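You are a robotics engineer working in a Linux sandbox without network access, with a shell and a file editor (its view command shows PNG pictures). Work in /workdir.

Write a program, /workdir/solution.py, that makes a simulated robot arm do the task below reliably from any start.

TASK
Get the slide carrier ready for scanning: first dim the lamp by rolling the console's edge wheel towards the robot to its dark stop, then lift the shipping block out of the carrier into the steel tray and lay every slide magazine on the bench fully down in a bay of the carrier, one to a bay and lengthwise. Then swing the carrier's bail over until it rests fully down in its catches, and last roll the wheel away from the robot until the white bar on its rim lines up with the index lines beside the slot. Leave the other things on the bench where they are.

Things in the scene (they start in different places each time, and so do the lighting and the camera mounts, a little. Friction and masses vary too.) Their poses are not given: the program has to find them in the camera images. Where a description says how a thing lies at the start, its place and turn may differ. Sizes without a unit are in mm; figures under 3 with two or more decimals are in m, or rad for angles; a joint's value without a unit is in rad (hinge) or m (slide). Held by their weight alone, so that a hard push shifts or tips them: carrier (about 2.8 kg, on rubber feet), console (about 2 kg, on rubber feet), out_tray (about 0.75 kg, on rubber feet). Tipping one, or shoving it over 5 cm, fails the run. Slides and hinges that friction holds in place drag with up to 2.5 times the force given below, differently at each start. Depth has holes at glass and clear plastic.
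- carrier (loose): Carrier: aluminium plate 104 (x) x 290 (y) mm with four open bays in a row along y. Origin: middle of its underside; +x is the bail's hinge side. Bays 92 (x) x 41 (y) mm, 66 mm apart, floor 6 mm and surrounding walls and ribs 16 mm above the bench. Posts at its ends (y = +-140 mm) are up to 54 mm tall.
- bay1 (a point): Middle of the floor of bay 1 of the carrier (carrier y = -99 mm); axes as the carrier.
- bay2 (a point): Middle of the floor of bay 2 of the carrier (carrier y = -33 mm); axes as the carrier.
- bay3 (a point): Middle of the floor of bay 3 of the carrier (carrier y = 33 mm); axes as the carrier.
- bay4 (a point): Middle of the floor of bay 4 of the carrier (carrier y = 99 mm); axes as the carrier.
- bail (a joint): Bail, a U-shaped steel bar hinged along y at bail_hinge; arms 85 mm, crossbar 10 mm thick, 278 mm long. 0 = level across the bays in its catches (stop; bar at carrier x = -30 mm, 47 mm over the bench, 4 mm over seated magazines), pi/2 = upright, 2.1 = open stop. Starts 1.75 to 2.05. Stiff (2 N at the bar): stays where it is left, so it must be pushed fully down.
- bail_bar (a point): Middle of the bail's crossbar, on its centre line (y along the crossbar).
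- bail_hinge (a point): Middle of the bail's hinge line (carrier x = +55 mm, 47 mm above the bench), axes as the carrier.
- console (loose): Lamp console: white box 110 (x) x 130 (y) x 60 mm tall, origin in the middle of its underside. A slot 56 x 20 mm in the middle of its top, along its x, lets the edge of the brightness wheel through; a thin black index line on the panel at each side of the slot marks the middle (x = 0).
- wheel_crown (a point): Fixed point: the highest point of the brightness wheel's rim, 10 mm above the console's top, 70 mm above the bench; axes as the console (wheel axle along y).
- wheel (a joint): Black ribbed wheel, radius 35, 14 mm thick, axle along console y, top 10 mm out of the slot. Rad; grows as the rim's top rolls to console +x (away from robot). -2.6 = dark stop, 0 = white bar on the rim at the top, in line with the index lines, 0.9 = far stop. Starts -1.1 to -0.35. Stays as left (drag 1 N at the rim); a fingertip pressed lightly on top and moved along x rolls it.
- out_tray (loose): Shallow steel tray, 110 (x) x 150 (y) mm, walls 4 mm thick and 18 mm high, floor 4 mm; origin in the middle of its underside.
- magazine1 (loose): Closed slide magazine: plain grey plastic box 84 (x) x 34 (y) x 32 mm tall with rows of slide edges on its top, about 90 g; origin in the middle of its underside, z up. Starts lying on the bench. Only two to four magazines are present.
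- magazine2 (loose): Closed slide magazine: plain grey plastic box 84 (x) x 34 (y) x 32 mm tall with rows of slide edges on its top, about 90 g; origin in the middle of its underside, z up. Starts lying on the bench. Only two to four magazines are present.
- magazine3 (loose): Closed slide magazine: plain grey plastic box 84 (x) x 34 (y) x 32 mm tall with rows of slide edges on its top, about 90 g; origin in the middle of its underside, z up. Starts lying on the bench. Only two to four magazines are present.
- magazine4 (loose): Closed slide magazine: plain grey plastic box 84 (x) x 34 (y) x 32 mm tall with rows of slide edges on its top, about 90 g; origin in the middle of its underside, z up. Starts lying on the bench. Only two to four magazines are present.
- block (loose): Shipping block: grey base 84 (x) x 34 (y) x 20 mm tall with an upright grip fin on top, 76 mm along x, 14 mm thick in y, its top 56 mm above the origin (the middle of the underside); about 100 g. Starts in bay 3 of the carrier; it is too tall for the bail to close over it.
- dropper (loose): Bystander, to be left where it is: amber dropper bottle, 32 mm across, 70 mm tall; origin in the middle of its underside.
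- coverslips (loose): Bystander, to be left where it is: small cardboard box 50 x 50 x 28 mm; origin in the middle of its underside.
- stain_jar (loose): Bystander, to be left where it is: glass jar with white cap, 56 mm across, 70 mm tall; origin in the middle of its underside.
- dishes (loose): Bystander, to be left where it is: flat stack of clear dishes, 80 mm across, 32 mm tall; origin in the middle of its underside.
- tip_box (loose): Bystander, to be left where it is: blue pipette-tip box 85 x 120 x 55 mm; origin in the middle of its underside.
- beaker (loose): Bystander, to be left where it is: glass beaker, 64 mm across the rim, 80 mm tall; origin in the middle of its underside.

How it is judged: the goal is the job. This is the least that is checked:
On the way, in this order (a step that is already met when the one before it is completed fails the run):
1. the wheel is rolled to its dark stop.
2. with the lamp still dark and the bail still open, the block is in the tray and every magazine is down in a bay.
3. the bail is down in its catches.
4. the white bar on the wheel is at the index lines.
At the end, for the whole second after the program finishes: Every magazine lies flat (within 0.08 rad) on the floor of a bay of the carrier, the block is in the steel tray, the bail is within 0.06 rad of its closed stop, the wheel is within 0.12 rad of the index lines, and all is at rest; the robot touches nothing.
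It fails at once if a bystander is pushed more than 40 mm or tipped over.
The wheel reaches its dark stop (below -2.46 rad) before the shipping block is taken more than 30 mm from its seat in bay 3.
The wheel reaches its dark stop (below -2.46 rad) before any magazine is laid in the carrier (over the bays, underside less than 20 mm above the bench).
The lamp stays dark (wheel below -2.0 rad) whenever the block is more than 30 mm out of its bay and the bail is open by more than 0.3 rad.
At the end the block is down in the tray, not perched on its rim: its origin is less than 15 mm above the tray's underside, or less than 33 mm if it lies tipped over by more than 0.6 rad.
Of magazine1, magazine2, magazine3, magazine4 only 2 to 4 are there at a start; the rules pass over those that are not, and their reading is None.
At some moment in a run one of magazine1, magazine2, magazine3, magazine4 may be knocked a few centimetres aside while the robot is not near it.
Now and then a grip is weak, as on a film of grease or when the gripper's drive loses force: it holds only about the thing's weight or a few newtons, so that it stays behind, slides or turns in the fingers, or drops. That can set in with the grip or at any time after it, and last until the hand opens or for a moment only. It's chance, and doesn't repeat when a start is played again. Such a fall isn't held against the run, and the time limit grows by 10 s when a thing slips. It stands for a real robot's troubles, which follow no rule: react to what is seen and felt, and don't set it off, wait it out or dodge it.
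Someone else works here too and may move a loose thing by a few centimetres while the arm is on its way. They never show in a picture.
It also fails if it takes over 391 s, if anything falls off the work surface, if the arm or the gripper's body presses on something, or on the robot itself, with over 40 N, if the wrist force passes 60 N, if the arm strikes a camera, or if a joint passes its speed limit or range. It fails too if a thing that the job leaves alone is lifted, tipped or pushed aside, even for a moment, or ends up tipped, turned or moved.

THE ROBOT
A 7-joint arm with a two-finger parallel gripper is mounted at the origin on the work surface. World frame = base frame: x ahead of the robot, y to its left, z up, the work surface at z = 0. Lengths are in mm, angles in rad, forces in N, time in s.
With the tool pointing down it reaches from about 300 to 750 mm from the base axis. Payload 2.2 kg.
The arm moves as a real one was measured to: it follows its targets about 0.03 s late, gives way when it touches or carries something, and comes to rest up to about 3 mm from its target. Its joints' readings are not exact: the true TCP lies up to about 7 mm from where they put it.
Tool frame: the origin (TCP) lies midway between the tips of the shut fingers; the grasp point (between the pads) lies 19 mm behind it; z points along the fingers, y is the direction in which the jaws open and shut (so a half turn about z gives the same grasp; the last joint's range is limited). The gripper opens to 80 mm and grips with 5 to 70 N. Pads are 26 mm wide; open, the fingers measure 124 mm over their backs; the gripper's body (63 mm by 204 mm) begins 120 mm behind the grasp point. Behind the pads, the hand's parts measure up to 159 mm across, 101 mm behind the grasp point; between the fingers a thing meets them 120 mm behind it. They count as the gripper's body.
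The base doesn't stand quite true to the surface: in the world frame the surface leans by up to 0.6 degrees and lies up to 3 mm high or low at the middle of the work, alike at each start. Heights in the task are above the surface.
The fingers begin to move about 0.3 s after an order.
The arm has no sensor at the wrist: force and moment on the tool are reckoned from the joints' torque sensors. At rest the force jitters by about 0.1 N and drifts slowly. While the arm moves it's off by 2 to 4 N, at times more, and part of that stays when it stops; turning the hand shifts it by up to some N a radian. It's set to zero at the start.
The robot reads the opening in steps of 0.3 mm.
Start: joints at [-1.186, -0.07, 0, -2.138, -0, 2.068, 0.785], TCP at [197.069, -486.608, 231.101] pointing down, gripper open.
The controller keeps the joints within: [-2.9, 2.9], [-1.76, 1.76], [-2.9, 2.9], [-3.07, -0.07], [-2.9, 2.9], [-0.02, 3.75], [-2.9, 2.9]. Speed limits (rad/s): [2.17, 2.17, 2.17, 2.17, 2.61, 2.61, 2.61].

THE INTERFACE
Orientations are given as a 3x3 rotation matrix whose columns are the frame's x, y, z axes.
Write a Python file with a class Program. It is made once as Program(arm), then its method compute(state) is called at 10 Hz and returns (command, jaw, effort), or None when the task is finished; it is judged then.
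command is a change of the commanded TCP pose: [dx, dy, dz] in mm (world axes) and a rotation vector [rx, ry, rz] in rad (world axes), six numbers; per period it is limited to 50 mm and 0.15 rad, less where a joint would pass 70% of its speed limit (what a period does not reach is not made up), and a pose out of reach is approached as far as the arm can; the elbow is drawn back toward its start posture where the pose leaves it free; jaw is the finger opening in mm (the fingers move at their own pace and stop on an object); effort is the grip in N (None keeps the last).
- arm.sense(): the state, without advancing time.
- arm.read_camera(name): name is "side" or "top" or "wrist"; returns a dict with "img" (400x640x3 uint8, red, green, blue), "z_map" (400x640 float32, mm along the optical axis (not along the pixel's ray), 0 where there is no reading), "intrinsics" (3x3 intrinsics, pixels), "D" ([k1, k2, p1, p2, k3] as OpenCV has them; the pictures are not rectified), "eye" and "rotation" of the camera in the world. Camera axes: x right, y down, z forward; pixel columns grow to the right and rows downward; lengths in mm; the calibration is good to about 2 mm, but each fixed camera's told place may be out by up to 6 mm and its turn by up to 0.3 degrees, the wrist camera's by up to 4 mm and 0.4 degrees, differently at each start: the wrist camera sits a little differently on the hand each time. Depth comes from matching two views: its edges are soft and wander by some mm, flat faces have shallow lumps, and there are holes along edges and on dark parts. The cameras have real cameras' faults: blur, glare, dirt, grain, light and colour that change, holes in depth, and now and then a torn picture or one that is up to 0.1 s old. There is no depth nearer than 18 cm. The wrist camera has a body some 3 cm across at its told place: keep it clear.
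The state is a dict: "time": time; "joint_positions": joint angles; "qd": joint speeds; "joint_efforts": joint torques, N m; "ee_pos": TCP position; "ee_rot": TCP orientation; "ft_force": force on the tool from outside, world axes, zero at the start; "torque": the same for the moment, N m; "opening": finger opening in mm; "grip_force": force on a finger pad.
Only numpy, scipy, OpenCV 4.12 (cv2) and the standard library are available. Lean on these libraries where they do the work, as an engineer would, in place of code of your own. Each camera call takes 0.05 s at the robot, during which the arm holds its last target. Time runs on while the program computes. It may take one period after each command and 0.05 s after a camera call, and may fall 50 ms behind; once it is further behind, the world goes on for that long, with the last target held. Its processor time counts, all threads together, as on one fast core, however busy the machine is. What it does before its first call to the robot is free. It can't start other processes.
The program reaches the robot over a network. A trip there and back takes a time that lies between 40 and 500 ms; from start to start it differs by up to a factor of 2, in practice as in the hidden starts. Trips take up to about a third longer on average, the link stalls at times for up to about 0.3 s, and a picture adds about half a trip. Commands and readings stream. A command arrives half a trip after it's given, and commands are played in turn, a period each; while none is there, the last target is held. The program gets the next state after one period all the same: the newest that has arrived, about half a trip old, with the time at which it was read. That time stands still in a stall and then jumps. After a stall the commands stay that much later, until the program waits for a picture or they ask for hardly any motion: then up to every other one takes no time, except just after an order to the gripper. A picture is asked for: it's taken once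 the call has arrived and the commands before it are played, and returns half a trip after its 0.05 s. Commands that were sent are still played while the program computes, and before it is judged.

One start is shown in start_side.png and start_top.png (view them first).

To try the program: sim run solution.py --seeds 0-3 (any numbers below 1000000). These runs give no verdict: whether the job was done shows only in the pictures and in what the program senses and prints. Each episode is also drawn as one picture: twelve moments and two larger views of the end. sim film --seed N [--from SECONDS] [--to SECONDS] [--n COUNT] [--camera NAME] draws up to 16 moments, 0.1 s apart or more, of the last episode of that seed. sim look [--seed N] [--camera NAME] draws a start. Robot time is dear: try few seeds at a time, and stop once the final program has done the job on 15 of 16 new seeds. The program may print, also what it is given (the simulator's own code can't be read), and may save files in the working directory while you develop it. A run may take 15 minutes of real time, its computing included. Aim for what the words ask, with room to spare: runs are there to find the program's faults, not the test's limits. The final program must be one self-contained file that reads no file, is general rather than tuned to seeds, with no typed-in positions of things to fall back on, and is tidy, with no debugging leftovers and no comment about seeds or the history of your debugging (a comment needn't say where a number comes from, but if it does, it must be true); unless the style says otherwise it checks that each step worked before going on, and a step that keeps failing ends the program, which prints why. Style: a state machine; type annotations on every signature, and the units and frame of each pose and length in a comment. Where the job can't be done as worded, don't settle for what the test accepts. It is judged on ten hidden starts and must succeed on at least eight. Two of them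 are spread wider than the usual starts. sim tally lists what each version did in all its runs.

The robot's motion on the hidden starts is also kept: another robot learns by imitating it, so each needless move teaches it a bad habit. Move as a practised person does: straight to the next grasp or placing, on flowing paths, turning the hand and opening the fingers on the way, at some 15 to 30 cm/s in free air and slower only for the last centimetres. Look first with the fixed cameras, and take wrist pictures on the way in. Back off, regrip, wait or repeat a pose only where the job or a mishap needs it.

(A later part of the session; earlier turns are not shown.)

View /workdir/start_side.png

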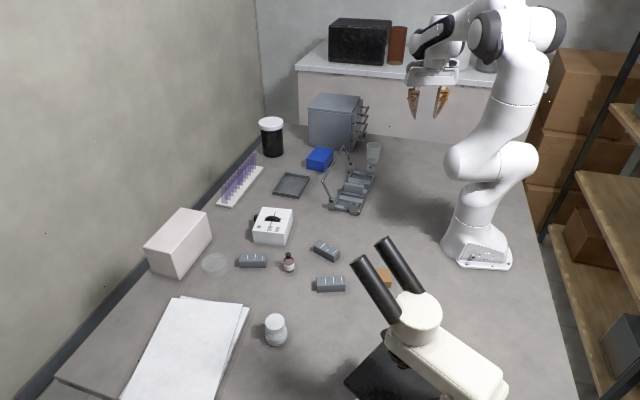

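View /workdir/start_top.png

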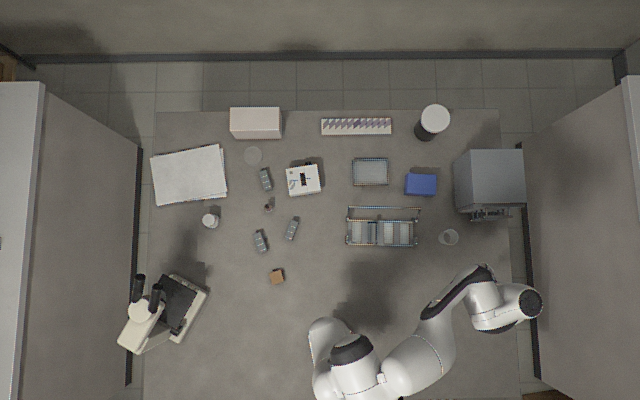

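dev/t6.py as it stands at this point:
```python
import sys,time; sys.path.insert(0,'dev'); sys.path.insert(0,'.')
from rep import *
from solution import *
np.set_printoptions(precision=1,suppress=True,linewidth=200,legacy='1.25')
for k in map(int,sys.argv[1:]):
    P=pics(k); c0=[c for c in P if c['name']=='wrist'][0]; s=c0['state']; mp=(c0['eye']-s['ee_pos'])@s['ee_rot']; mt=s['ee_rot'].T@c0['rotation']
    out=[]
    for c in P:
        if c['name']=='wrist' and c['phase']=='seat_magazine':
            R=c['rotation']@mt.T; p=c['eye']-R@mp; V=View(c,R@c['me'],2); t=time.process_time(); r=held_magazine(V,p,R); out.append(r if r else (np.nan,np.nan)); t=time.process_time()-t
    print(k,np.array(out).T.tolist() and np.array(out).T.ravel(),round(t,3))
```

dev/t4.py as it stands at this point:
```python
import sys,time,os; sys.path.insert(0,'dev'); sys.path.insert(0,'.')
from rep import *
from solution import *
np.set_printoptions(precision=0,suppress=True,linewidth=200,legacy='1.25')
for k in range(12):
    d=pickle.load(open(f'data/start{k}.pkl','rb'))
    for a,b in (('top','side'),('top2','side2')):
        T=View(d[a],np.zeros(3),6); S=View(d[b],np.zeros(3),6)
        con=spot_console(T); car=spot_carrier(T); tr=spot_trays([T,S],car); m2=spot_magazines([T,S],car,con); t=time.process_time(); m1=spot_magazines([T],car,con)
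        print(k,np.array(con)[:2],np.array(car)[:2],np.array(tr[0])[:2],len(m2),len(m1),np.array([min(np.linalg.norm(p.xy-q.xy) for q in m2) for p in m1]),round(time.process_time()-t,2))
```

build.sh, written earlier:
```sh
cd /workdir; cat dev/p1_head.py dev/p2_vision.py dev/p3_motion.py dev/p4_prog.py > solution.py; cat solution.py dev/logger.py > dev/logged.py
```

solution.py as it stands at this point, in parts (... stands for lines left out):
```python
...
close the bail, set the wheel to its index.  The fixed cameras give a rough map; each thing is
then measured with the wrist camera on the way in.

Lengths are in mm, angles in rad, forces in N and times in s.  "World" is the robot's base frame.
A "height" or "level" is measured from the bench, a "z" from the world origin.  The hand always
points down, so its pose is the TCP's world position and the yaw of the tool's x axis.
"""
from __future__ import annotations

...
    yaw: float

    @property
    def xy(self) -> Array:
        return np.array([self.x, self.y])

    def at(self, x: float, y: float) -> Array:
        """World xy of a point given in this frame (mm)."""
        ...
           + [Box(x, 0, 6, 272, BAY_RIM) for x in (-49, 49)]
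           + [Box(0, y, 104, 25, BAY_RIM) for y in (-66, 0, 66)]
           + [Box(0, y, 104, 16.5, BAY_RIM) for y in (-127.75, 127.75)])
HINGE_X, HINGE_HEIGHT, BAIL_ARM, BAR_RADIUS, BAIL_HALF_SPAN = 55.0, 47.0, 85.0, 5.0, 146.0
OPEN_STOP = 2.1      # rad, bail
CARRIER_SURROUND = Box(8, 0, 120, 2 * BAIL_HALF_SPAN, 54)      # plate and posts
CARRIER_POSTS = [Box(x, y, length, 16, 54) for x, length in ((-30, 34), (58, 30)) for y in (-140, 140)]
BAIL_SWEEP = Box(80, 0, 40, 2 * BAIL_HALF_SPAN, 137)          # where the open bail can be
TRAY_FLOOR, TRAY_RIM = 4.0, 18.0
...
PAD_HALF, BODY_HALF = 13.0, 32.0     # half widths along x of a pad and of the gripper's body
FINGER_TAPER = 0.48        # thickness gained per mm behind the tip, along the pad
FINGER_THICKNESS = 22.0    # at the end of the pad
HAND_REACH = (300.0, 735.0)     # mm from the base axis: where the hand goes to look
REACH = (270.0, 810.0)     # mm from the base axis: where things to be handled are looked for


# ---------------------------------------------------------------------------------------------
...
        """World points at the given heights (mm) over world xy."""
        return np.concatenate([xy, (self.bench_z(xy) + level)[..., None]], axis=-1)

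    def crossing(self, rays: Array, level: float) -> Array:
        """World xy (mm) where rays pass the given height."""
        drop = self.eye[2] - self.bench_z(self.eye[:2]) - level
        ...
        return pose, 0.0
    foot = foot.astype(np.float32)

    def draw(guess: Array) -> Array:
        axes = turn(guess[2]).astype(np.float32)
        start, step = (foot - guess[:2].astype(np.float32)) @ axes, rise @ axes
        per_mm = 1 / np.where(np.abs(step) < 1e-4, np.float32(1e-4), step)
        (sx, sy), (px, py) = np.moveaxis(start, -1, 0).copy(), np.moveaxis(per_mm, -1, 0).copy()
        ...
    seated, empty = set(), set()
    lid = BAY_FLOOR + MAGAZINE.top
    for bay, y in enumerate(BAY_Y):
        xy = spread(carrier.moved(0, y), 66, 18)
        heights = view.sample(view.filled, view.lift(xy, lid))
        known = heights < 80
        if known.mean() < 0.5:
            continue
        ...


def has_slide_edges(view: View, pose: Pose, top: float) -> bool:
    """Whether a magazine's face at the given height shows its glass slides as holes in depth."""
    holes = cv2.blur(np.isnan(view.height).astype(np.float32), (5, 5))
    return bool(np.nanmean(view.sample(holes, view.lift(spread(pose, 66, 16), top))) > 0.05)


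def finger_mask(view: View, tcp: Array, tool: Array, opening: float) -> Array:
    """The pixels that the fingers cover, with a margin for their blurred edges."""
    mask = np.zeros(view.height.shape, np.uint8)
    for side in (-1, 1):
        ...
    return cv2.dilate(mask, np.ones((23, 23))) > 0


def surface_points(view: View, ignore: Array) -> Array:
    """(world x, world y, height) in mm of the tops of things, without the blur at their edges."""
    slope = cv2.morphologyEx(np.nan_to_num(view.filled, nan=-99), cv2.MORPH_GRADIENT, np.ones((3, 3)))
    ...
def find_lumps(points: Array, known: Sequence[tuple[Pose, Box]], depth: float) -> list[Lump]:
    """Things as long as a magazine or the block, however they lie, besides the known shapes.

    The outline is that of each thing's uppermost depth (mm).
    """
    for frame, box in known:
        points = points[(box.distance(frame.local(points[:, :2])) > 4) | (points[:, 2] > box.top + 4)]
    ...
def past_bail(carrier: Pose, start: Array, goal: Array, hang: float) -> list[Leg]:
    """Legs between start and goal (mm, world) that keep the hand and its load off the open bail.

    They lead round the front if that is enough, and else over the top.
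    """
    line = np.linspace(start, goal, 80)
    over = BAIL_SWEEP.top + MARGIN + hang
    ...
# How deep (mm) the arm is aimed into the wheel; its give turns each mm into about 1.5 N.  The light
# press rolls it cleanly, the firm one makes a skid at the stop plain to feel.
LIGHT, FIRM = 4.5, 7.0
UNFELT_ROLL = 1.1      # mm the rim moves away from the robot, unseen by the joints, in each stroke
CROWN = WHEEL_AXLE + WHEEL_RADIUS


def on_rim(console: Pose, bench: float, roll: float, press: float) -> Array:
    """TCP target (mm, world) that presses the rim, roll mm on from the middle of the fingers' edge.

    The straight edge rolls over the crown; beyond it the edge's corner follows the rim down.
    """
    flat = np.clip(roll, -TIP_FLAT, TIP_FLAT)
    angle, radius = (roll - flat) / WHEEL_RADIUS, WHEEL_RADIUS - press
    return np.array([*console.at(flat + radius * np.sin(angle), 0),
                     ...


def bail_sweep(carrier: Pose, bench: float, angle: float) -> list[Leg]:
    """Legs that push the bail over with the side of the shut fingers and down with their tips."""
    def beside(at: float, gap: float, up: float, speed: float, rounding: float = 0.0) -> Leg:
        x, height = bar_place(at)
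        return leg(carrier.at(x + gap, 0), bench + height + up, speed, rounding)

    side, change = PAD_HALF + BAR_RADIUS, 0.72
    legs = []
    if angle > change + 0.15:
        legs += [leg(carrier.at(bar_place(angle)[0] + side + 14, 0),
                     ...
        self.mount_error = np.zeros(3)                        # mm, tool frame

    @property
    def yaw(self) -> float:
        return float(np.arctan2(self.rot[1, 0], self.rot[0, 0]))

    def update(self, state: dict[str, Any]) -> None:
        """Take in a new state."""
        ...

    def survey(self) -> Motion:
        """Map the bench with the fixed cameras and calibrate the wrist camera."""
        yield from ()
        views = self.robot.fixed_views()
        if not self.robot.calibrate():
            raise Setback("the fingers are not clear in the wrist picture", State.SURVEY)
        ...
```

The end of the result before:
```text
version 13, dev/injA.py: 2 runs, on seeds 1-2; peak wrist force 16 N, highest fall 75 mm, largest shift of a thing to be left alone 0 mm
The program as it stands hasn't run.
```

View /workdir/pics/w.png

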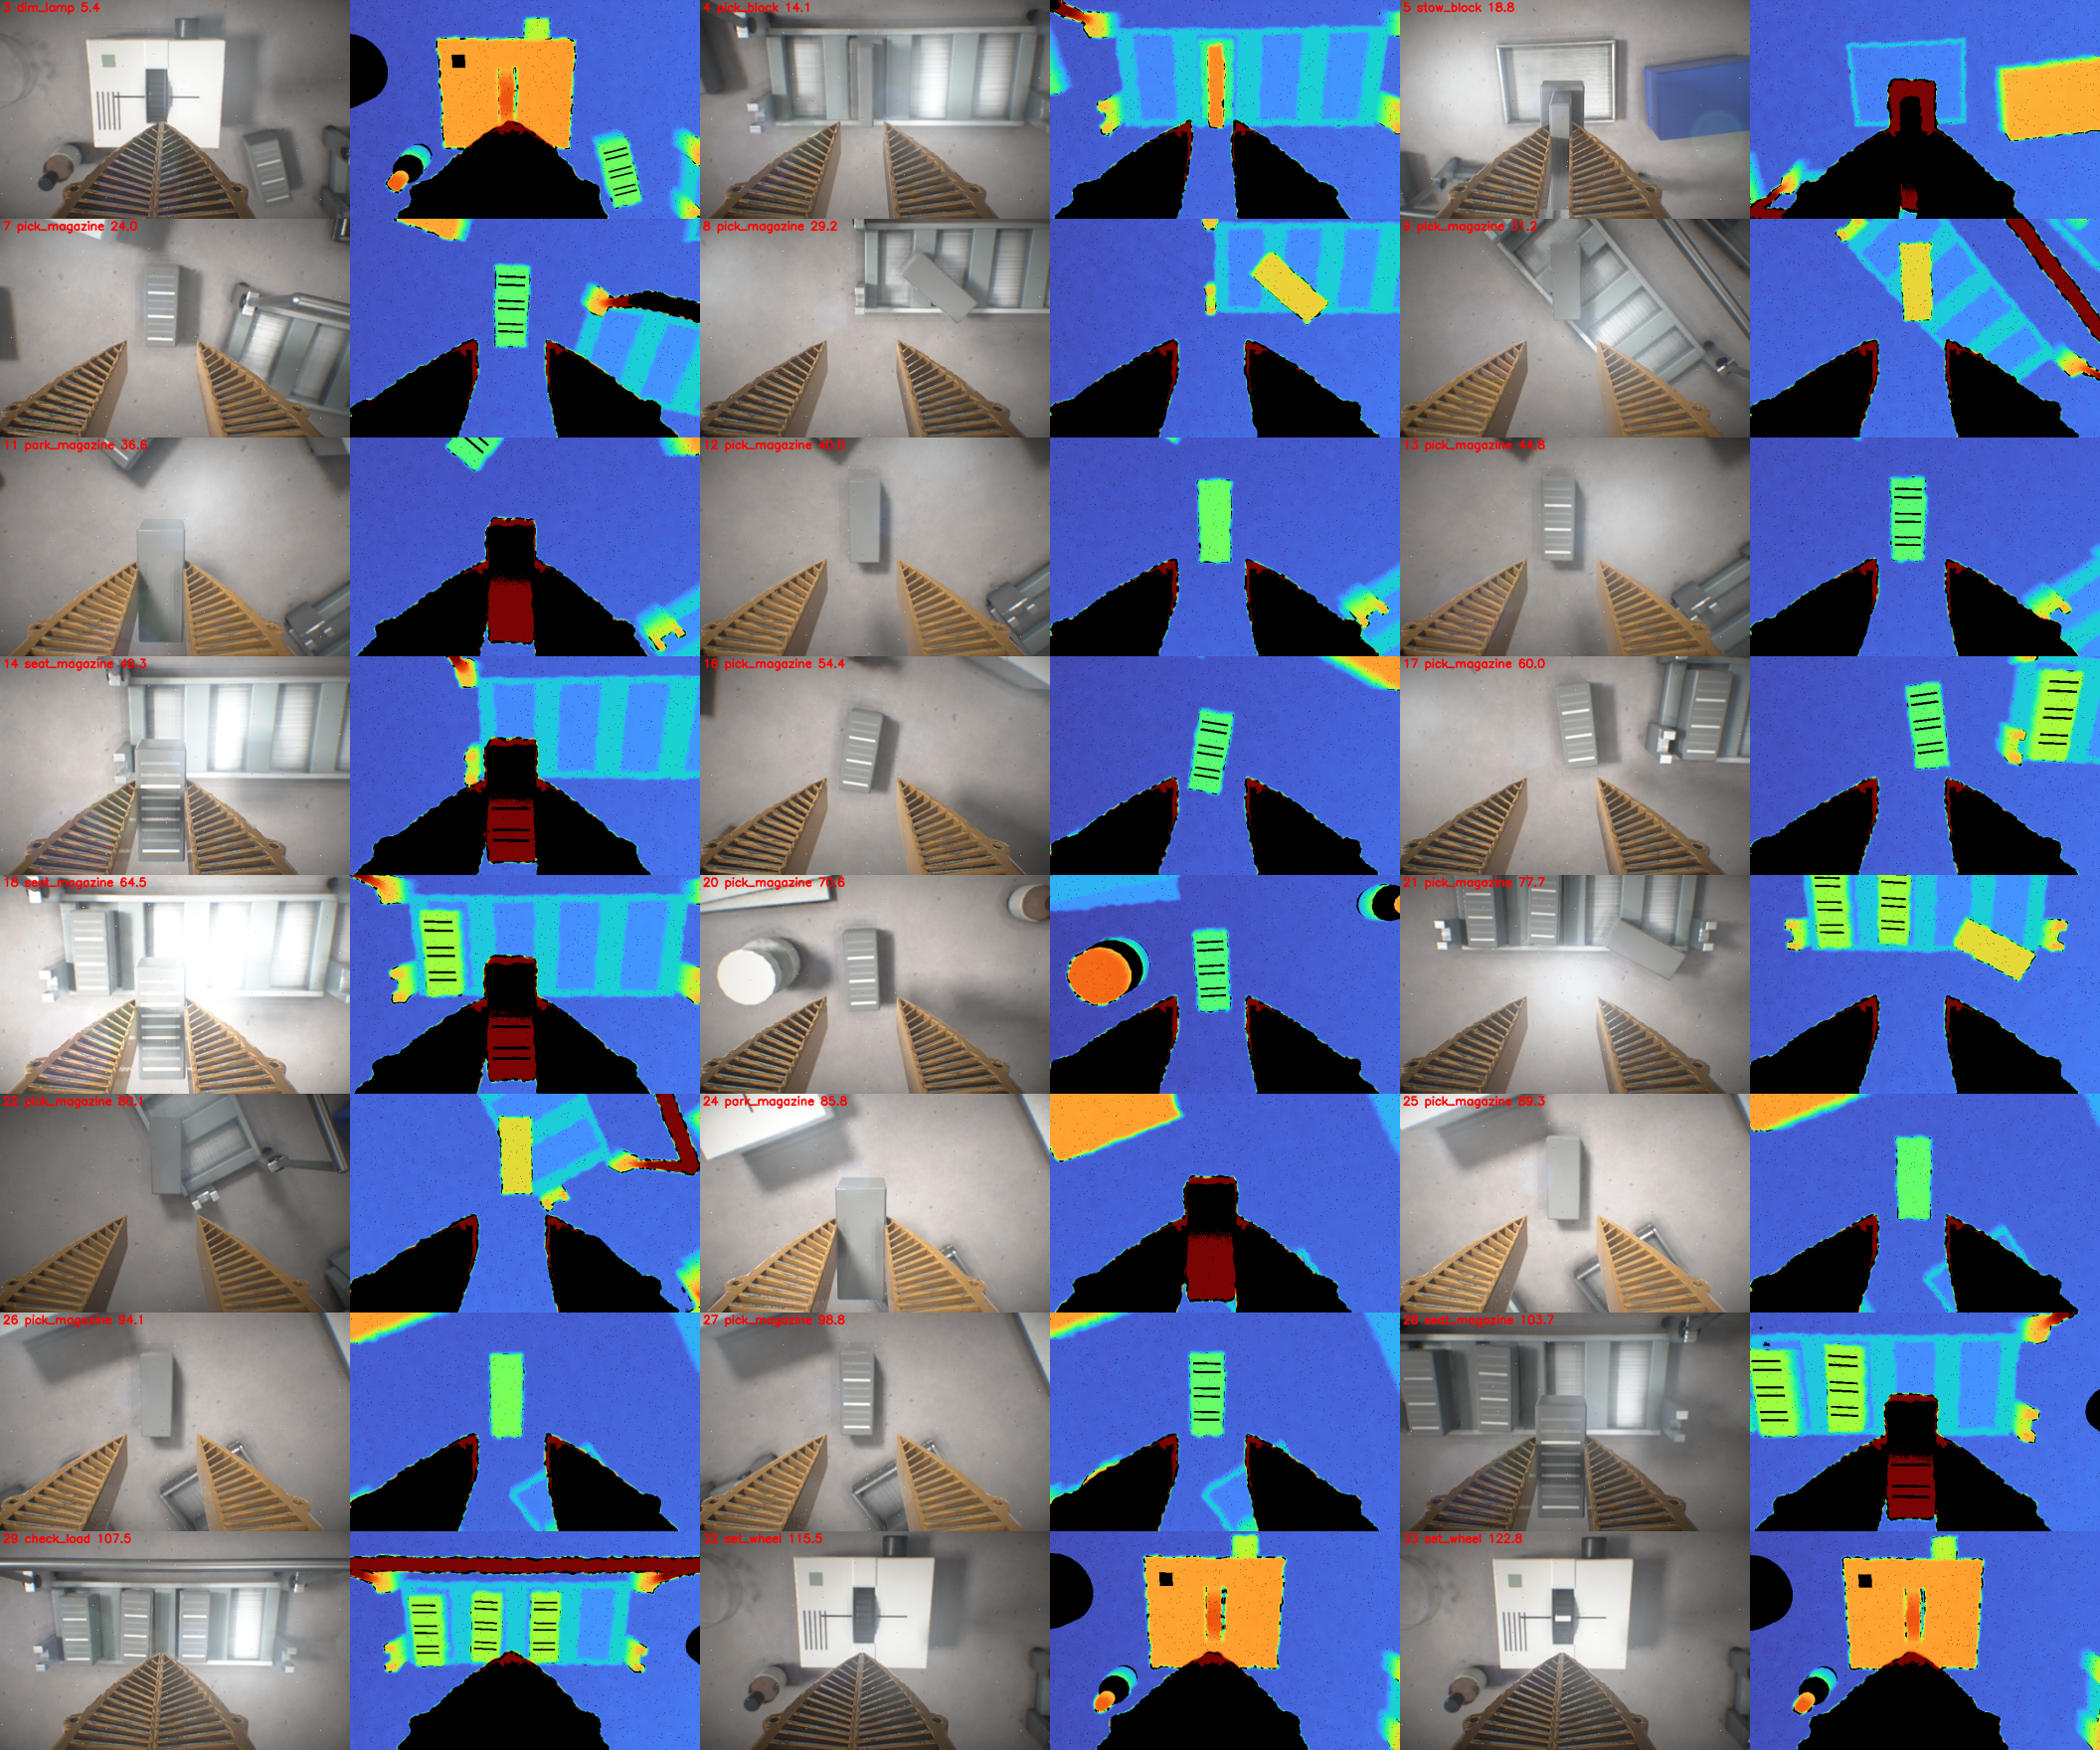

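```bash
cd /workdir && sed -i 's/^UNFELT_ROLL = 1.1 /UNFELT_ROLL = 1.6 /' dev/p3_motion.py && sh dev/build.sh && cat > dev/lint.py <<'E'
import ast,re,collections
src=open('solution.py').read(); T=ast.parse(src)
for n in ast.walk(T):
    if isinstance(n,ast.FunctionDef):
        if n.returns is None or any(a.annotation is None and a.arg!='self' for a in n.args.args): print('annot',n.name,n.lineno)
        if not ast.get_docstring(n): print('nodoc',n.name,n.lineno)
c=collections.Counter(re.findall(r'[A-Za-z_]\w*',src))
names={n.id for n in ast.walk(T) if isinstance(n,ast.Name) and isinstance(n.ctx,ast.Store)}|{n.name for n in ast.walk(T) if isinstance(n,(ast.FunctionDef,ast.ClassDef))}|{a.asname or a.name for n in ast.walk(T) if isinstance(n,(ast.Import,ast.ImportFrom)) for a in n.names}|{n.attr for n in ast.walk(T) if isinstance(n,ast.Attribute) and isinstance(n.ctx,ast.Store)}
print('unused',[n for n in names if c[n]<2])
for f in ast.walk(T):
    if isinstance(f,ast.FunctionDef):
        st={n.id for n in ast.walk(f) if isinstance(n,ast.Name) and isinstance(n.ctx,ast.Store)}|{a.arg for a in f.args.args}; ld={n.id for n in ast.walk(f) if isinstance(n,ast.Name) and isinstance(n.ctx,ast.Load)}
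        if st-ld-{'_'}: print('unused local',f.name,st-ld-{'_'})
for i,l in enumerate(src.split('\n'),1):
    if len(l)>104: print('long',i,len(l),l.strip()[:70])
print(len(src.split('\n')),'lines')
E
python3 dev/lint.py
```

```text
nodoc xy 56
nodoc draw 314
nodoc beside 866
nodoc __init__ 902
nodoc yaw 914
nodoc __init__ 1070
nodoc compute 1094
nodoc run 1099
nodoc arrived 980
nodoc stopped 994
unused ['Program', 'annotations', 'compute']
unused local wait {'self'}
long 554 106 panel = np.nanmedian(view.sample(grey, view.lift(spread(console.moved(
long 637 105 relief = cv2.morphologyEx(np.nan_to_num(local[..., 2], nan=999), cv2.M
long 646 107 along, down = np.array([np.cos(pitch), 0, np.sin(pitch)]), np.array([-
long 652 108 lines = np.stack([(0, y, level) + depth * down + steps[:, None] * alon
long 1157 105 return pose._replace(yaw=fold(pose.yaw, max(self.carrier.yaw, np.arcta
long 1280 106 legs = [leg(robot.pos, max(robot.pos[2], hover), APPROACH, 9), leg(poi
1536 lines
```

```bash
cd /workdir && awk 'length>100{print FILENAME":"FNR": "length": "$0}' dev/p[1-4]_*.py; sed -n 150,400p dev/p4_prog.py
```

```text
dev/p1_head.py:109: 103: CARRIER_POSTS = [Box(x, y, length, 16, 54) for x, length in ((-30, 34), (58, 30)) for y in (-140, 140)]
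dev/p2_vision.py:95: 101:         """Per pixel 0 to 1: how strongly it lies on a thin line or an edge in the colour picture."""
dev/p2_vision.py:259: 102:         floor = np.concatenate([view.sample(view.filled, view.lift(spread(pose, 70, 110), TRAY_FLOOR))
dev/p2_vision.py:290: 101:                     and all(np.mean(other.sample(other.filled, lid) < 12) < 0.7 for other in views)):
dev/p2_vision.py:423: 102:     profile = np.median(view.sample(grey, view.lift(rim, WHEEL_AXLE + WHEEL_RADIUS * np.cos(angles))),
dev/p2_vision.py:425: 106:     panel = np.nanmedian(view.sample(grey, view.lift(spread(console.moved(0, -35), 70, 30), CONSOLE.top)))
dev/p2_vision.py:453: 102:     slope = cv2.morphologyEx(np.nan_to_num(view.filled, nan=-99), cv2.MORPH_GRADIENT, np.ones((3, 3)))
dev/p2_vision.py:478: 102:         points = points[(box.distance(frame.local(points[:, :2])) > 4) | (points[:, 2] > box.top + 4)]
dev/p2_vision.py:508: 105:     relief = cv2.morphologyEx(np.nan_to_num(local[..., 2], nan=999), cv2.MORPH_GRADIENT, np.ones((3, 3)))
dev/p2_vision.py:517: 107:     along, down = np.array([np.cos(pitch), 0, np.sin(pitch)]), np.array([-np.sin(pitch), 0, np.cos(pitch)])
dev/p2_vision.py:523: 108:         lines = np.stack([(0, y, level) + depth * down + steps[:, None] * along for y in (-9, -4, 0, 4, 9)])
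dev/p2_vision.py:524: 103:         covered &= np.nan_to_num(view.sample(beyond, tcp + lines @ tool.T), nan=1.0).mean(axis=0) < 0.5
dev/p3_motion.py:81: 104:         if not any(near_bail(carrier, np.linspace(end[:2], corner, 60)).any() for end in (start, goal)):
dev/p3_motion.py:152: 103:     """Angle (rad) from the crown at which the fingers touch the rim with the TCP at console x (mm)."""
dev/p4_prog.py:98: 101:             speed = np.linalg.norm(now["ee_pos"] - before["ee_pos"]) / (now["time"] - before["time"])
dev/p4_prog.py:203: 101:         self.surplus = 2.7                     # mm a stroke rolls beyond its length, as the arm sags
dev/p4_prog.py:273: 105:         return pose._replace(yaw=fold(pose.yaw, max(self.carrier.yaw, np.arctan2(pose.y, pose.x) - 0.3)))
dev/p4_prog.py:281: 102:                       + [Box(0, BAY_Y[bay], 90, 39, BAY_FLOOR + MAGAZINE.top) for bay in self.seated])
dev/p4_prog.py:306: 101:         return [pose for pose in spot_magazines(self.robot.fixed_views(), self.carrier, self.console)
dev/p4_prog.py:378: 104:         found = find_box(view, [CONSOLE], expected.xy, 80.0, expected.yaw + np.arange(-0.4, 0.41, 0.08))
dev/p4_prog.py:396: 106:         legs = [leg(robot.pos, max(robot.pos[2], hover), APPROACH, 9), leg(points[0], hover, APPROACH, 7)]
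dev/p4_prog.py:439: 101:             if held_back > 3.5 and felt.drag > 2 or count > 2 and (held_back > 2 or felt.drag > 3.5):
dev/p4_prog.py:592: 103:             raise Setback("the magazine was stopped again and needs a fresh look", State.PICK_MAGAZINE)
dev/p4_prog.py:617: 102:         yield from robot.follow(bail_sweep(self.carrier, self.carrier_z, self.bail), self.carrier.yaw)

class State(Enum):
    SURVEY = auto()
    DIM_LAMP = auto()
    PICK_BLOCK = auto()
    STOW_BLOCK = auto()
    PICK_MAGAZINE = auto()
    FIND_MAGAZINE = auto()
    PARK_MAGAZINE = auto()
    SEAT_MAGAZINE = auto()
    CHECK_LOAD = auto()
    CLOSE_BAIL = auto()
    SET_WHEEL = auto()
    DONE = auto()


@dataclass
class Setback(Exception):
    """A step did not work: why, and the state from which to try again."""
    reason: str
    resume: State


MAX_SETBACKS = 8                              # per state and number of bays loaded
FEWEST_MAGAZINES = 2
DARK_STOP = -2.6                              # rad, wheel
MAGAZINE_BITE, BLOCK_BITE = 18.0, 26.0        # mm of the thing's height between the fingers
LOOK_HEIGHT = CLUTTER + MARGIN + MAGAZINE.top - MAGAZINE_BITE     # mm, TCP above the bench
WIDE_HEIGHT = BAIL_SWEEP.top + MARGIN + 4                         # mm, for a wider picture
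SEARCH_HEIGHT = 260.0                                             # mm, for the widest
VANTAGES = ((-130, 0), (-60, 170), (-60, -170), (60, 0))          # mm, from a lost thing's pose


class Program:
    """The state machine: each state is a generator of commands that returns the next state."""

    def __init__(self, arm: Any) -> None:
        self.robot = Robot(arm)
        # What is known of the scene; poses are in the world frame.
        self.console: Pose
        self.carrier: Pose
        self.blocks: list[Pose] = []           # where to look for the block, likeliest first
        self.block_stowed = False
        self.trays: list[Pose] = []            # likeliest first
        self.magazines: list[Pose] = []        # still to be loaded, in this order
        self.false_leads: list[Pose] = []      # where a magazine was looked for in vain
        self.vantages = cycle(VANTAGES)
        self.seated: set[int] = set()          # bays that are loaded
        self.taken = 0                         # different magazines that have been in the fingers
        self.bail = OPEN_STOP                  # rad, as last seen
        self.carrier_z = self.console_z = 0.0  # mm, world z of the bench under each
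        self.wheel = DARK_STOP                 # rad, best guess once the lamp is dimmed
        self.free_lag: Optional[float] = None  # mm, Stroke.lag while the wheel turns freely
        self.surplus = 2.7                     # mm a stroke rolls beyond its length, as the arm sags
        # The load in the fingers (mm, tool frame): x of its middle and z of its underside.
        self.ahead, self.hang = 0.0, 0.0
        self.snagged = False                   # this load has already been stopped above a bay
        self.roll_towards: Optional[Array] = None     # world xy direction for a tipped magazine
        self.commands = self.run()

    def compute(self, state: dict[str, Any]) -> Optional[tuple[Array, float, float]]:
        self.robot.update(state)
        command = next(self.commands, None)
        return None if command is None else (command, self.robot.jaw, GRIP)

    def run(self) -> Motion:
        handlers: dict[State, Callable[[], Motion]] = {
            State.SURVEY: self.survey, State.DIM_LAMP: self.dim_lamp,
            State.PICK_BLOCK: self.pick_block, State.STOW_BLOCK: self.stow_block,
            State.PICK_MAGAZINE: self.pick_magazine, State.FIND_MAGAZINE: self.find_magazine,
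            State.PARK_MAGAZINE: self.park_magazine, State.SEAT_MAGAZINE: self.seat_magazine,
            State.CHECK_LOAD: self.check_load, State.CLOSE_BAIL: self.close_bail,
            State.SET_WHEEL: self.set_wheel}
        setbacks: Counter[tuple[State, int]] = Counter()
        state = State.SURVEY
        while state is not State.DONE:
            try:
                state = yield from handlers[state]()
            except Setback as setback:
                step = state, len(self.seated)
                setbacks[step] += 1
                print(f"{self.robot.state['time']:.1f} s, {state.name}: {setback.reason}")
                if setbacks[step] >= MAX_SETBACKS:
                    print(f"Giving up: {state.name} keeps failing ({setback.reason}).")
                    return
                state = setback.resume
        print(f"{self.robot.state['time']:.1f} s: done, {len(self.seated)} magazines loaded.")

    # Getting about

    def look_from(self, place: Pose, height: float, jaw: Optional[float] = None) -> Motion:
        """Rise clear, fly to the TCP pose and height (mm) and return a wrist picture from there."""
        robot = self.robot
        hang = self.hang if robot.holding is not None else 0.0
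        bail_is_up = self.bail > 0.3
        xy = place.xy * np.clip(1.0, *np.divide(HAND_REACH, np.linalg.norm(place.xy)))
        if bail_is_up and near_bail(self.carrier, xy):
            height = max(height, BAIL_SWEEP.top + MARGIN + hang)
        start, goal = robot.pos.copy(), np.array([*xy, height])
        start[2] = max(start[2], min(height, max(LOOK_HEIGHT, CLUTTER + MARGIN + hang)))
        legs = past_bail(self.carrier, start, goal, hang) if bail_is_up else []
        legs = [Leg(start, CRUISE, 35)] + legs + [Leg(goal, CRUISE)]
        yield from robot.follow(legs, place.yaw, jaw, lead=min(35.0, start[2] - robot.pos[2]))
        yield np.zeros(6)
        yield from robot.wait(lambda: robot.state["opening"] > robot.jaw - 12, 1.0)
        return robot.wrist_view()

    def lower_to(self, place: Pose, z: float, creep: float, clear: float) -> Motion:
        """Line up over the TCP pose above world z = clear, then go down to z (mm).

        The last creep mm are taken slowly.
        """
        robot = self.robot
        if abs(place.yaw - robot.yaw) > 0.3:      # too far to turn on the way down
            yield from robot.follow([leg(place.xy, robot.pos[2], APPROACH)], place.yaw)
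        room = max(robot.pos[2] - clear, 0.0)
        sink = min(0.5 * np.linalg.norm(place.xy - robot.pos[:2]), 0.4 * room)
        legs = [leg(place.xy, robot.pos[2] - sink, APPROACH, max(room - sink, 15.0)),
                leg(place.xy, z + creep, APPROACH), leg(place.xy, z, CREEP)]
        yield from robot.follow(legs, place.yaw, tail=min(clear, robot.pos[2] - 20) - z)

    def facing(self, pose: Pose) -> Pose:
        """The pose or its half turn: the one nearer the carrier's yaw that the wrist can reach."""
        return pose._replace(yaw=fold(pose.yaw, max(self.carrier.yaw, np.arctan2(pose.y, pose.x) - 0.3)))

    # Finding and taking things

    def fixtures(self) -> list[tuple[Pose, Box]]:
        """The shapes that are where they belong."""
        on_carrier = ([CARRIER_PLATE._replace(top=BAY_RIM)] + CARRIER_POSTS
                      + [Box(70, y, 40, 12, BAIL_SWEEP.top) for y in (-140, 140)]
                      + [Box(0, BAY_Y[bay], 90, 39, BAY_FLOOR + MAGAZINE.top) for bay in self.seated])
        tray = TRAY_PLATE._replace(top=CLUTTER if self.block_stowed else TRAY_RIM - 3)
        return ([(self.carrier, box) for box in on_carrier]
                + [(self.console, CONSOLE._replace(top=CROWN)), (self.trays[0], tray)])

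    def keep_off(self) -> list[tuple[Pose, Box]]:
        """The shapes that a magazine must not be rolled or parked next to."""
        return self.fixtures() + [(self.carrier, BAIL_SWEEP)]

    def surroundings(self, view: View) -> tuple[Array, Array]:
        """Seen surfaces, and all that the fingers must miss: (world x, world y, height) in mm."""
        robot = self.robot
        fingers = finger_mask(view, robot.pos, robot.rot, robot.state["opening"])
        surfaces = surface_points(view, fingers)
        glass = glass_points(view, fingers)
        glass = glass[~near_bail(self.carrier, glass[:, :2])]
        return surfaces, np.vstack([surfaces, glass, open_bail_points(self.carrier)])

    def loose_magazines(self, surfaces: Array) -> list[Lump]:
        """Magazines among the surface points that lie anywhere but in their bays, level or not."""
        return [lump for lump in find_lumps(surfaces, self.fixtures(), MAGAZINE_BITE)
                if 24 < lump.width < 42 and lump.top > MAGAZINE.top - 4]

    def spot_loose(self) -> list[Pose]:
        """Loose magazines in the fixed cameras, but none where it was twice looked for in vain."""
        return [pose for pose in spot_magazines(self.robot.fixed_views(), self.carrier, self.console)
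                if TRAY_PLATE.distance(self.trays[0].local(pose.xy)) > 10
                and sum(apart(pose, lead) < 25 for lead in self.false_leads) < 2]

    def is_new(self, pose: Pose) -> bool:
        """Whether a magazine at this pose is none of those known to be waiting."""
        return all(apart(pose, known) > 25 for known in self.magazines)

    def take(self, view: View, lump: Lump, bite: float, others: Array, tall: float) -> Motion:
        """Grasp a thing that is tall mm high; returns whether it is held."""
        robot = self.robot
        lump = lump._replace(pose=self.facing(lump.pose))
        grasp = plan_grasp(lump, bite, others)
        z = view.bench_z(grasp.pose.xy) + grasp.level
        robot.jaw = grasp.opening
        yield from self.lower_to(grasp.pose, z, 8, clear=max(70.0, lump.top + 10))
        held = yield from robot.grip(lump.width)
        short = robot.state["ee_pos"][2] - z
        if not held or short > 6:
            yield from robot.release(grasp.opening)
            return False
        self.ahead = float(grasp.pose.local(lump.pose.xy)[0])
        self.hang = tall - (lump.top - grasp.level) + short
        self.snagged = False
        return True

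    def let_go(self, play: float) -> Motion:
        """Open the fingers by play (mm) and meanwhile see if a waiting magazine has been moved."""
        robot = self.robot
        yield from robot.release(min(robot.holding + play, 80.0), 0.2 if self.magazines else 0.4)
        if not self.magazines:
            return
        seen = spot_magazines(robot.fixed_views(["top"]), self.carrier, self.console)
        new = [pose for pose in seen if self.is_new(pose)]
        for i, known in enumerate(self.magazines):
            nearest = min(seen if any(apart(pose, known) <= 25 for pose in seen) else new,
                          key=lambda pose: apart(pose, known), default=known)
            if apart(nearest, known) < 120:
                self.magazines[i] = nearest

    def roll_over(self, view: View, lump: Lump, others: Array) -> Motion:
        """Give a tipped magazine a quarter turn, always the same way; False if there is no room."""
        robot = self.robot
        pose = self.facing(lump.pose)
        if self.roll_towards is None:
            self.roll_towards = self.carrier.xy - pose.xy
        side = np.copysign(1, pose.local(pose.xy + self.roll_towards)[1])
        self.roll_towards = pose.at(0, side) - pose.xy
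        lane = Box(0, side * 52, 110, 56, 0)
        if (np.sum(lane.distance(pose.local(others[:, :2])) < 0) > 15
                or any(box.distance(frame.local(pose.xy)) < 60 for frame, box in self.keep_off())):
            return False
        yield from robot.follow([leg(pose.xy, robot.pos[2], APPROACH)], pose.yaw, jaw=0.0)
        yield from robot.wait(lambda: robot.state["opening"] < 10, 1.5)
        yield from robot.follow(plan_roll(lump._replace(pose=pose), side, view.bench_z(pose.xy)))
        self.magazines.insert(0, pose.moved(0, side * 15))
        return True

    def refind_carrier(self, view: View, resume: State) -> None:
        """Measure the carrier in a wrist picture that ought to show it."""
        carrier = find_carrier(view, self.carrier)
        if carrier is None:
            self.carrier = spot_carrier(*self.robot.fixed_views(["top"])) or self.carrier
            raise Setback("the carrier is not where it was seen", resume)
        self.carrier, self.carrier_z = carrier, view.bench_z(carrier.xy)

    # Working the wheel

    def look_at_wheel(self, resume: State) -> Motion:
        """Fly to the console, measure it and return the picture."""
        expected = self.console
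        view = yield from self.look_from(expected.moved(-24, 0), 130.0, jaw=0.0)
        found = find_box(view, [CONSOLE], expected.xy, 80.0, expected.yaw + np.arange(-0.4, 0.41, 0.08))
        if not found:
            self.console = spot_console(*self.robot.fixed_views(["top"])) or expected
            raise Setback("the console is not where it was seen", resume)
        self.console, self.console_z = found[0], view.bench_z(found[0].xy)
        if apart(self.console, expected) > 35:
            raise Setback("the console has been moved", resume)
        return view

    def stroke(self, length: float, press: float, resume: State) -> Motion:
        """Roll the rim by length (mm, + is away from the robot); returns the Stroke.

        The fingers land on the straight part of their edge, as a corner would catch in the ribs.
        """
        robot, console, bench = self.robot, self.console, self.console_z
        rolls = np.linspace(0, length, 9) - np.clip(length / 2, -TIP_FLAT, TIP_FLAT)
        points = [on_rim(console, bench, roll, press) for roll in rolls]
        hover = bench + CROWN + 11
        legs = [leg(robot.pos, max(robot.pos[2], hover), APPROACH, 9), leg(points[0], hover, APPROACH, 7)]
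        robot.felt.clear()
        yield from robot.follow(legs + [Leg(point, 55.0) for point in points], console.yaw)
        yield from robot.settle()
        felt = feel_stroke(robot.felt, console, bench, points[-1], np.copysign(1, length))
```

```bash
cd /workdir && python3 - <<'E'
def sub(path,a,b):
    s=open(path).read(); assert s.count(a)==1,(path,a,s.count(a)); open(path,'w').write(s.replace(a,b))
H,V,M,P=['dev/'+n for n in('p1_head.py','p2_vision.py','p3_motion.py','p4_prog.py')]
sub(H,"CARRIER_POSTS = [Box(x, y, length, 16, 54) for x, length in ((-30, 34), (58, 30)) for y in (-140, 140)]",
"CARRIER_POSTS = [Box(x, y, length, 16, 54)\n                 for x, length in ((-30, 34), (58, 30)) for y in (-140, 140)]")
sub(H,"""HINGE_X, HINGE_HEIGHT, BAIL_ARM, BAR_RADIUS, BAIL_HALF_SPAN = 55.0, 47.0, 85.0, 5.0, 146.0
OPEN_STOP = 2.1      # rad, bail
CARRIER_SURROUND = Box(8, 0, 120, 2 * BAIL_HALF_SPAN, 54)      # plate and posts
""","""HINGE_X, HINGE_HEIGHT = 55.0, 47.0
BAIL_ARM, BAR_RADIUS, BAIL_HALF_SPAN = 85.0, 5.0, 146.0
OPEN_STOP = 2.1                                               # rad, bail
CARRIER_SURROUND = Box(8, 0, 120, 2 * BAIL_HALF_SPAN, 54)     # plate and posts
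""")
sub(H,"""HAND_REACH = (300.0, 735.0)     # mm from the base axis: where the hand goes to look
REACH = (270.0, 810.0)     # mm from the base axis: where things to be handled are looked for
""","""
# Distances (mm) from the base axis.
HAND_REACH = (300.0, 735.0)     # where the hand goes to look
REACH = (270.0, 810.0)          # where things to be handled are looked for
""")
sub(H,"""Lengths are in mm, angles in rad, forces in N and times in s.  "World" is the robot's base frame.
A "height" or "level" is measured from the bench, a "z" from the world origin.  The hand always
points down, so its pose is the TCP's world position and the yaw of the tool's x axis.
""","""Lengths are in mm, angles in rad, forces in N and times in s.  "World" is the robot's base frame;
every Pose is in it.  A "height", "level" or "top" is measured from the bench, a "z" from the world
origin.  The hand always points down, so its pose is the TCP's world position and the yaw of the
tool's x axis.  Arguments named tcp and tool are the TCP's world position and orientation.
""")
sub(H,"    def xy(self) -> Array:\n","    def xy(self) -> Array:\n        \"\"\"The origin (mm, world).\"\"\"\n")
sub(V,"how strongly it lies on a thin line or an edge in the colour picture.","how strongly it lies on a thin line or an edge in the picture.")
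sub(V,"""        floor = np.concatenate([view.sample(view.filled, view.lift(spread(pose, 70, 110), TRAY_FLOOR))
                                for view in views])
""","""        inside = spread(pose, 70, 110)
        floor = np.concatenate([view.read(view.filled, inside, TRAY_FLOOR) for view in views])
""")
sub(V,'''    def crossing(self''','''    def read(self, image: Array, xy: Array, level: float | Array) -> Array:
        """Values of a one-channel image at the given heights (mm) over world xy."""
        return self.sample(image, self.lift(xy, level))

    def crossing(self''')
sub(V,"""                    and all(np.mean(other.sample(other.filled, lid) < 12) < 0.7 for other in views)):
""","""                    and all(np.mean(each.sample(each.filled, lid) < 12) < 0.7 for each in views)):
""")
sub(V,"""    profile = np.median(view.sample(grey, view.lift(rim, WHEEL_AXLE + WHEEL_RADIUS * np.cos(angles))),
                        axis=0)
    panel = np.nanmedian(view.sample(grey, view.lift(spread(console.moved(0, -35), 70, 30), CONSOLE.top)))
""","""    profile = np.median(view.read(grey, rim, WHEEL_AXLE + WHEEL_RADIUS * np.cos(angles)), axis=0)
    panel = np.nanmedian(view.read(grey, spread(console.moved(0, -35), 70, 30), CONSOLE.top))
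""")
sub(V,"view.sample(holes, view.lift(spread(pose, 66, 16), top))","view.read(holes, spread(pose, 66, 16), top)")
sub(V,"""        xy = spread(carrier.moved(0, y), 66, 18)
        heights = view.sample(view.filled, view.lift(xy, lid))
""","""        heights = view.read(view.filled, spread(carrier.moved(0, y), 66, 18), lid)
""")
sub(V,"at the given height shows its glass","at height top (mm) shows its glass")
sub(V,"""    slope = cv2.morphologyEx(np.nan_to_num(view.filled, nan=-99), cv2.MORPH_GRADIENT, np.ones((3, 3)))
    keep = (view.height > 9) & (view.height < CLUTTER + 5) & (slope < 5) & ~ignore
""","""    keep = (view.height > 9) & (view.height < CLUTTER + 5) & (relief(view.filled) < 5) & ~ignore
""")
sub(V,"def surface_points",'''def relief(lengths: Array) -> Array:
    """Per pixel, the range (mm) of a map of lengths among its neighbours; large next to holes."""
    return cv2.morphologyEx(np.nan_to_num(lengths, nan=999), cv2.MORPH_GRADIENT, np.ones((3, 3)))


def surface_points''')
sub(V,"""    relief = cv2.morphologyEx(np.nan_to_num(local[..., 2], nan=999), cv2.MORPH_GRADIENT, np.ones((3, 3)))
    lid = local[(relief < 3) &""","""    lid = local[(relief(local[..., 2]) < 3) &""")
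sub(V,"""        points = points[(box.distance(frame.local(points[:, :2])) > 4) | (points[:, 2] > box.top + 4)]
""","""        beside = box.distance(frame.local(points[:, :2])) > 4
        points = points[beside | (points[:, 2] > box.top + 4)]
""")
sub(V,"    The outline is that of each thing's uppermost depth (mm).\n","    points holds (world x, world y, height) in mm.  The outline is that of each thing's uppermost\n    depth (mm).\n")
sub(V,"""    along, down = np.array([np.cos(pitch), 0, np.sin(pitch)]), np.array([-np.sin(pitch), 0, np.cos(pitch)])
""","""    along = np.array([np.cos(pitch), 0, np.sin(pitch)])
    down = np.array([-np.sin(pitch), 0, np.cos(pitch)])
""")
sub(V,"""        lines = np.stack([(0, y, level) + depth * down + steps[:, None] * along for y in (-9, -4, 0, 4, 9)])
        covered &= np.nan_to_num(view.sample(beyond, tcp + lines @ tool.T), nan=1.0).mean(axis=0) < 0.5
""","""        lines = np.stack([(0, y, level) + depth * down + steps[:, None] * along
                          for y in (-9, -4, 0, 4, 9)])
        seen_past = np.nan_to_num(view.sample(beyond, tcp + lines @ tool.T), nan=1.0)
        covered &= seen_past.mean(axis=0) < 0.5
""")
sub(V,"    def draw(guess: Array) -> Array:\n","    def draw(guess: Array) -> Array:\n        \"\"\"The heights (mm) that the usable pixels would show with the shape at a world pose.\"\"\"\n")
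sub(V,'"""The pixels that the fingers cover, with a margin for their blurred edges."""','"""The pixels that the fingers cover at an opening (mm), with a margin for blurred edges."""')
sub(M,"""        if not any(near_bail(carrier, np.linspace(end[:2], corner, 60)).any() for end in (start, goal)):
""","""        if not near_bail(carrier, np.linspace([start[:2], goal[:2]], corner, 60)).any():
""")
sub(M,"    They lead round the front if that is enough, and else over the top.\n","    They lead round the front if that is enough, and else over the top.  The load reaches hang (mm)\n    below the TCP.\n")
sub(M,'"""Angle (rad) from the crown at which the fingers touch the rim with the TCP at console x (mm)."""','"""Angle (rad) from the crown to where the fingers touch, with the TCP at console x (mm)."""')
sub(M,"    The straight edge rolls over the crown; beyond it the edge's corner follows the rim down.\n","    The straight edge rolls over the crown; beyond it the edge's corner follows the rim down.\n    bench is the world z (mm) under the console and press (mm) the depth aimed at.\n")
sub(M,'''    """Legs that push the bail over with the side of the shut fingers and down with their tips."""
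    def beside(at: float, gap: float, up: float, speed: float, rounding: float = 0.0) -> Leg:
''','''    """Legs that push the bail over with the side of the shut fingers and down with their tips.

    bench is the world z (mm) under the carrier and angle (rad) the bail's at the start.
    """
    def beside(at: float, gap: float, up: float, speed: float, rounding: float = 0.0) -> Leg:
        """A leg to gap (mm, carrier x) behind and up (mm) above the bar at bail angle at."""
''')
sub(M,"CROWN = WHEEL_AXLE + WHEEL_RADIUS\n","CROWN = WHEEL_AXLE + WHEEL_RADIUS      # mm, height of the top of the rim\n")
sub(M,"UNFELT_ROLL = 1.6      # mm the rim moves away from the robot, unseen by the joints, in each stroke","UNFELT_ROLL = 1.6      # mm a stroke away from the robot rolls beyond what the joints show")
sub(P,"""            speed = np.linalg.norm(now["ee_pos"] - before["ee_pos"]) / (now["time"] - before["time"])
""","""            moved = np.linalg.norm(now["ee_pos"] - before["ee_pos"])
            speed = moved / (now["time"] - before["time"])
""")
sub(P,"# mm a stroke rolls beyond its length, as the arm sags","# mm a stroke rolls beyond its ordered length")
sub(P,"""        return pose._replace(yaw=fold(pose.yaw, max(self.carrier.yaw, np.arctan2(pose.y, pose.x) - 0.3)))
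""","""        handy = max(self.carrier.yaw, np.arctan2(pose.y, pose.x) - 0.3)
        return pose._replace(yaw=fold(pose.yaw, handy))
""")
sub(P,"""                      + [Box(0, BAY_Y[bay], 90, 39, BAY_FLOOR + MAGAZINE.top) for bay in self.seated])""","""                      + [Box(0, BAY_Y[i], 90, 39, BAY_FLOOR + MAGAZINE.top) for i in self.seated])""")
sub(P,"""        return [pose for pose in spot_magazines(self.robot.fixed_views(), self.carrier, self.console)
                if TRAY_PLATE""","""        seen = spot_magazines(self.robot.fixed_views(), self.carrier, self.console)
        return [pose for pose in seen
                if TRAY_PLATE""")
sub(P,"but none where it was twice looked for in vain","but none where one was twice sought in vain")
sub(P,"""        found = find_box(view, [CONSOLE], expected.xy, 80.0, expected.yaw + np.arange(-0.4, 0.41, 0.08))
""","""        yaws = expected.yaw + np.arange(-0.4, 0.41, 0.08)
        found = find_box(view, [CONSOLE], expected.xy, 80.0, yaws)
""")
sub(P,"""        legs = [leg(robot.pos, max(robot.pos[2], hover), APPROACH, 9), leg(points[0], hover, APPROACH, 7)]
""","""        legs = [leg(robot.pos, max(robot.pos[2], hover), APPROACH, 9),
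                leg(points[0], hover, APPROACH, 7)]
""")
sub(P,"""        The fingers land on the straight part of their edge, as a corner would catch in the ribs.
""","""        The fingers land on the crown with the straight part of their edge, aimed press (mm) deep.
""")
sub(P,"""            if held_back > 3.5 and felt.drag > 2 or count > 2 and (held_back > 2 or felt.drag > 3.5):
                return State.PICK_BLOCK
""","""            beyond_doubt = held_back > 3.5 and felt.drag > 2
            if beyond_doubt or count > 2 and (held_back > 2 or felt.drag > 3.5):
                return State.PICK_BLOCK
""")
sub(P,"the magazine was stopped again and needs a fresh look","the magazine was stopped again and let go")
sub(P,"""        yield from robot.follow(bail_sweep(self.carrier, self.carrier_z, self.bail), self.carrier.yaw)
""","""        legs = bail_sweep(self.carrier, self.carrier_z, self.bail)
        yield from robot.follow(legs, self.carrier.yaw)
""")
sub(P,"        yield from ()\n","        yield from ()      # the only state in which the arm stays still\n")
sub(P,'''    def yaw(self) -> float:
''','''    def yaw(self) -> float:
        """Commanded yaw (rad, world) of the tool's x axis."""
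''')
sub(P,'''    def compute(self, state: dict[str, Any]) -> Optional[tuple[Array, float, float]]:
''','''    def compute(self, state: dict[str, Any]) -> Optional[tuple[Array, float, float]]:
        """This period's TCP step (mm and rad, world), opening (mm) and grip (N); None when over."""
''')
sub(P,'''    def run(self) -> Motion:
''','''    def run(self) -> Motion:
        """Go from state to state until the job is done or a step keeps failing."""
''')
sub(P,'''        """Grasp a thing that is tall mm high; returns whether it is held."""
''','''        """Grasp the uppermost bite (mm) of a thing that is tall mm high; whether it is held."""
''')
sub(P,'''        """Rise clear, fly to the TCP pose and height (mm) and return a wrist picture from there."""
''','''        """Rise clear, fly to the TCP pose and height (mm) and return a wrist picture from there.

        The fingers go to jaw (mm) on the way.
        """
''')
sub(P,"        self.vantages = cycle(VANTAGES)\n","        self.vantages = cycle(VANTAGES)        # where the next search is made from\n")
sub(P,"# mm, from a lost thing's pose","# mm, frame of the place searched")
E
sh dev/build.sh; python3 dev/lint.py; awk 'length>100{print FNR": "length": "$0}' solution.py
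python3 dev/t6.py 12 13 20; python3 dev/t4.py 2>&1 | tail -26; python3 - <<'E'
import sys; sys.path.insert(0,'.')
from solution import *
print(past_bail(Pose(480,-200,0),np.array([690,-180,106.]),np.array([450,200,106.]),0), past_bail(Pose(480,-200,0),np.array([560,30,106.]),np.array([450,-230,106.]),14))
E
```

```text
nodoc __init__ 925
nodoc __init__ 1095
nodoc arrived 1004
nodoc stopped 1019
unused ['Program', 'annotations', 'compute']
unused local wait {'self'}
1572 lines
12 [-2.8 -2.2 -2.8 13.6 14.2 14.3] 0.016
13 [-2.8 -3.8 -3.5 -2.5 13.6 13.2 13.4 13.3] 0.013
20 [-3.2 -3.2 -3.5 -3.8 13.4 13.5 13.5 12.7] 0.014
0 [640. 121.] [ 526. -139.] [ 670. -163.] 2 2 [0. 0.] 0.06
0 [640. 121.] [ 526. -144.] [ 670. -163.] 2 2 [0. 0.] 0.06
1 [644.  61.] [ 415. -245.] [ 614. -142.] 3 3 [0. 0. 0.] 0.06
1 [644.  61.] [ 415. -240.] [ 614. -142.] 3 3 [0. 0. 0.] 0.06
2 [666. -34.] [ 482. -227.] [ 664. -231.] 4 4 [0. 0. 0. 0.] 0.06
2 [666. -34.] [ 487. -226.] [ 666. -226.] 4 4 [0. 0. 0. 0.] 0.06
3 [637. 103.] [ 464. -208.] [ 660. -240.] 3 3 [0. 0. 0.] 0.07
3 [636. 106.] [ 458. -213.] [ 660. -240.] 3 3 [0. 0. 0.] 0.07
4 [650. 155.] [ 516. -244.] [710. -68.] 4 4 [0. 0. 0. 0.] 0.07
4 [650. 150.] [ 521. -239.] [705. -70.] 4 4 [0. 0. 0. 0.] 0.07
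5 [641.  63.] [ 480. -175.] [ 665. -110.] 4 4 [0. 0. 0. 0.] 0.08
5 [640.  61.] [ 485. -180.] [ 661. -115.] 4 4 [0. 0. 0. 0.] 0.08
6 [618. 128.] [ 453. -112.] [ 640. -120.] 3 3 [0. 0. 0.] 0.07
6 [622. 126.] [ 453. -112.] [ 640. -120.] 3 3 [0. 0. 0.] 0.06
7 [645.  90.] [ 460. -270.] [ 629. -215.] 4 4 [0. 0. 0. 0.] 0.06
7 [645.  90.] [ 458. -268.] [ 625. -215.] 4 4 [0. 0. 0. 0.] 0.07
8 [619.  88.] [444. -50.] [ 649. -287.] 3 3 [0. 0. 0.] 0.07
8 [619.  88.] [444. -45.] [ 645. -285.] 3 3 [0. 0. 0.] 0.06
9 [624.  84.] [ 483. -131.] [ 670. -160.] 3 3 [13.  8.  0.] 0.07
9 [625.  90.] [ 483. -136.] [ 670. -160.] 3 3 [0. 0. 0.] 0.07
10 [635.  86.] [ 413. -213.] [ 615. -146.] 3 3 [0. 0. 0.] 0.08
10 [639.  84.] [ 413. -213.] [ 615. -146.] 3 3 [0. 0. 0.] 0.06
11 [650. 100.] [ 420. -249.] [ 630. -230.] 4 4 [0. 0. 0. 0.] 0.06
11 [645. 100.] [ 420. -244.] [ 625. -230.] 4 4 [0. 0. 0. 0.] 0.06
[Leg(end=array([632.27848101, -88.60759494, 149.        ]), speed=280.0, rounding=35), Leg(end=array([577.59493671,  -2.02531646, 149.        ]), speed=280.0, rounding=35)] [Leg(end=array([468., -30., 106.]), speed=280.0, rounding=60)]
```

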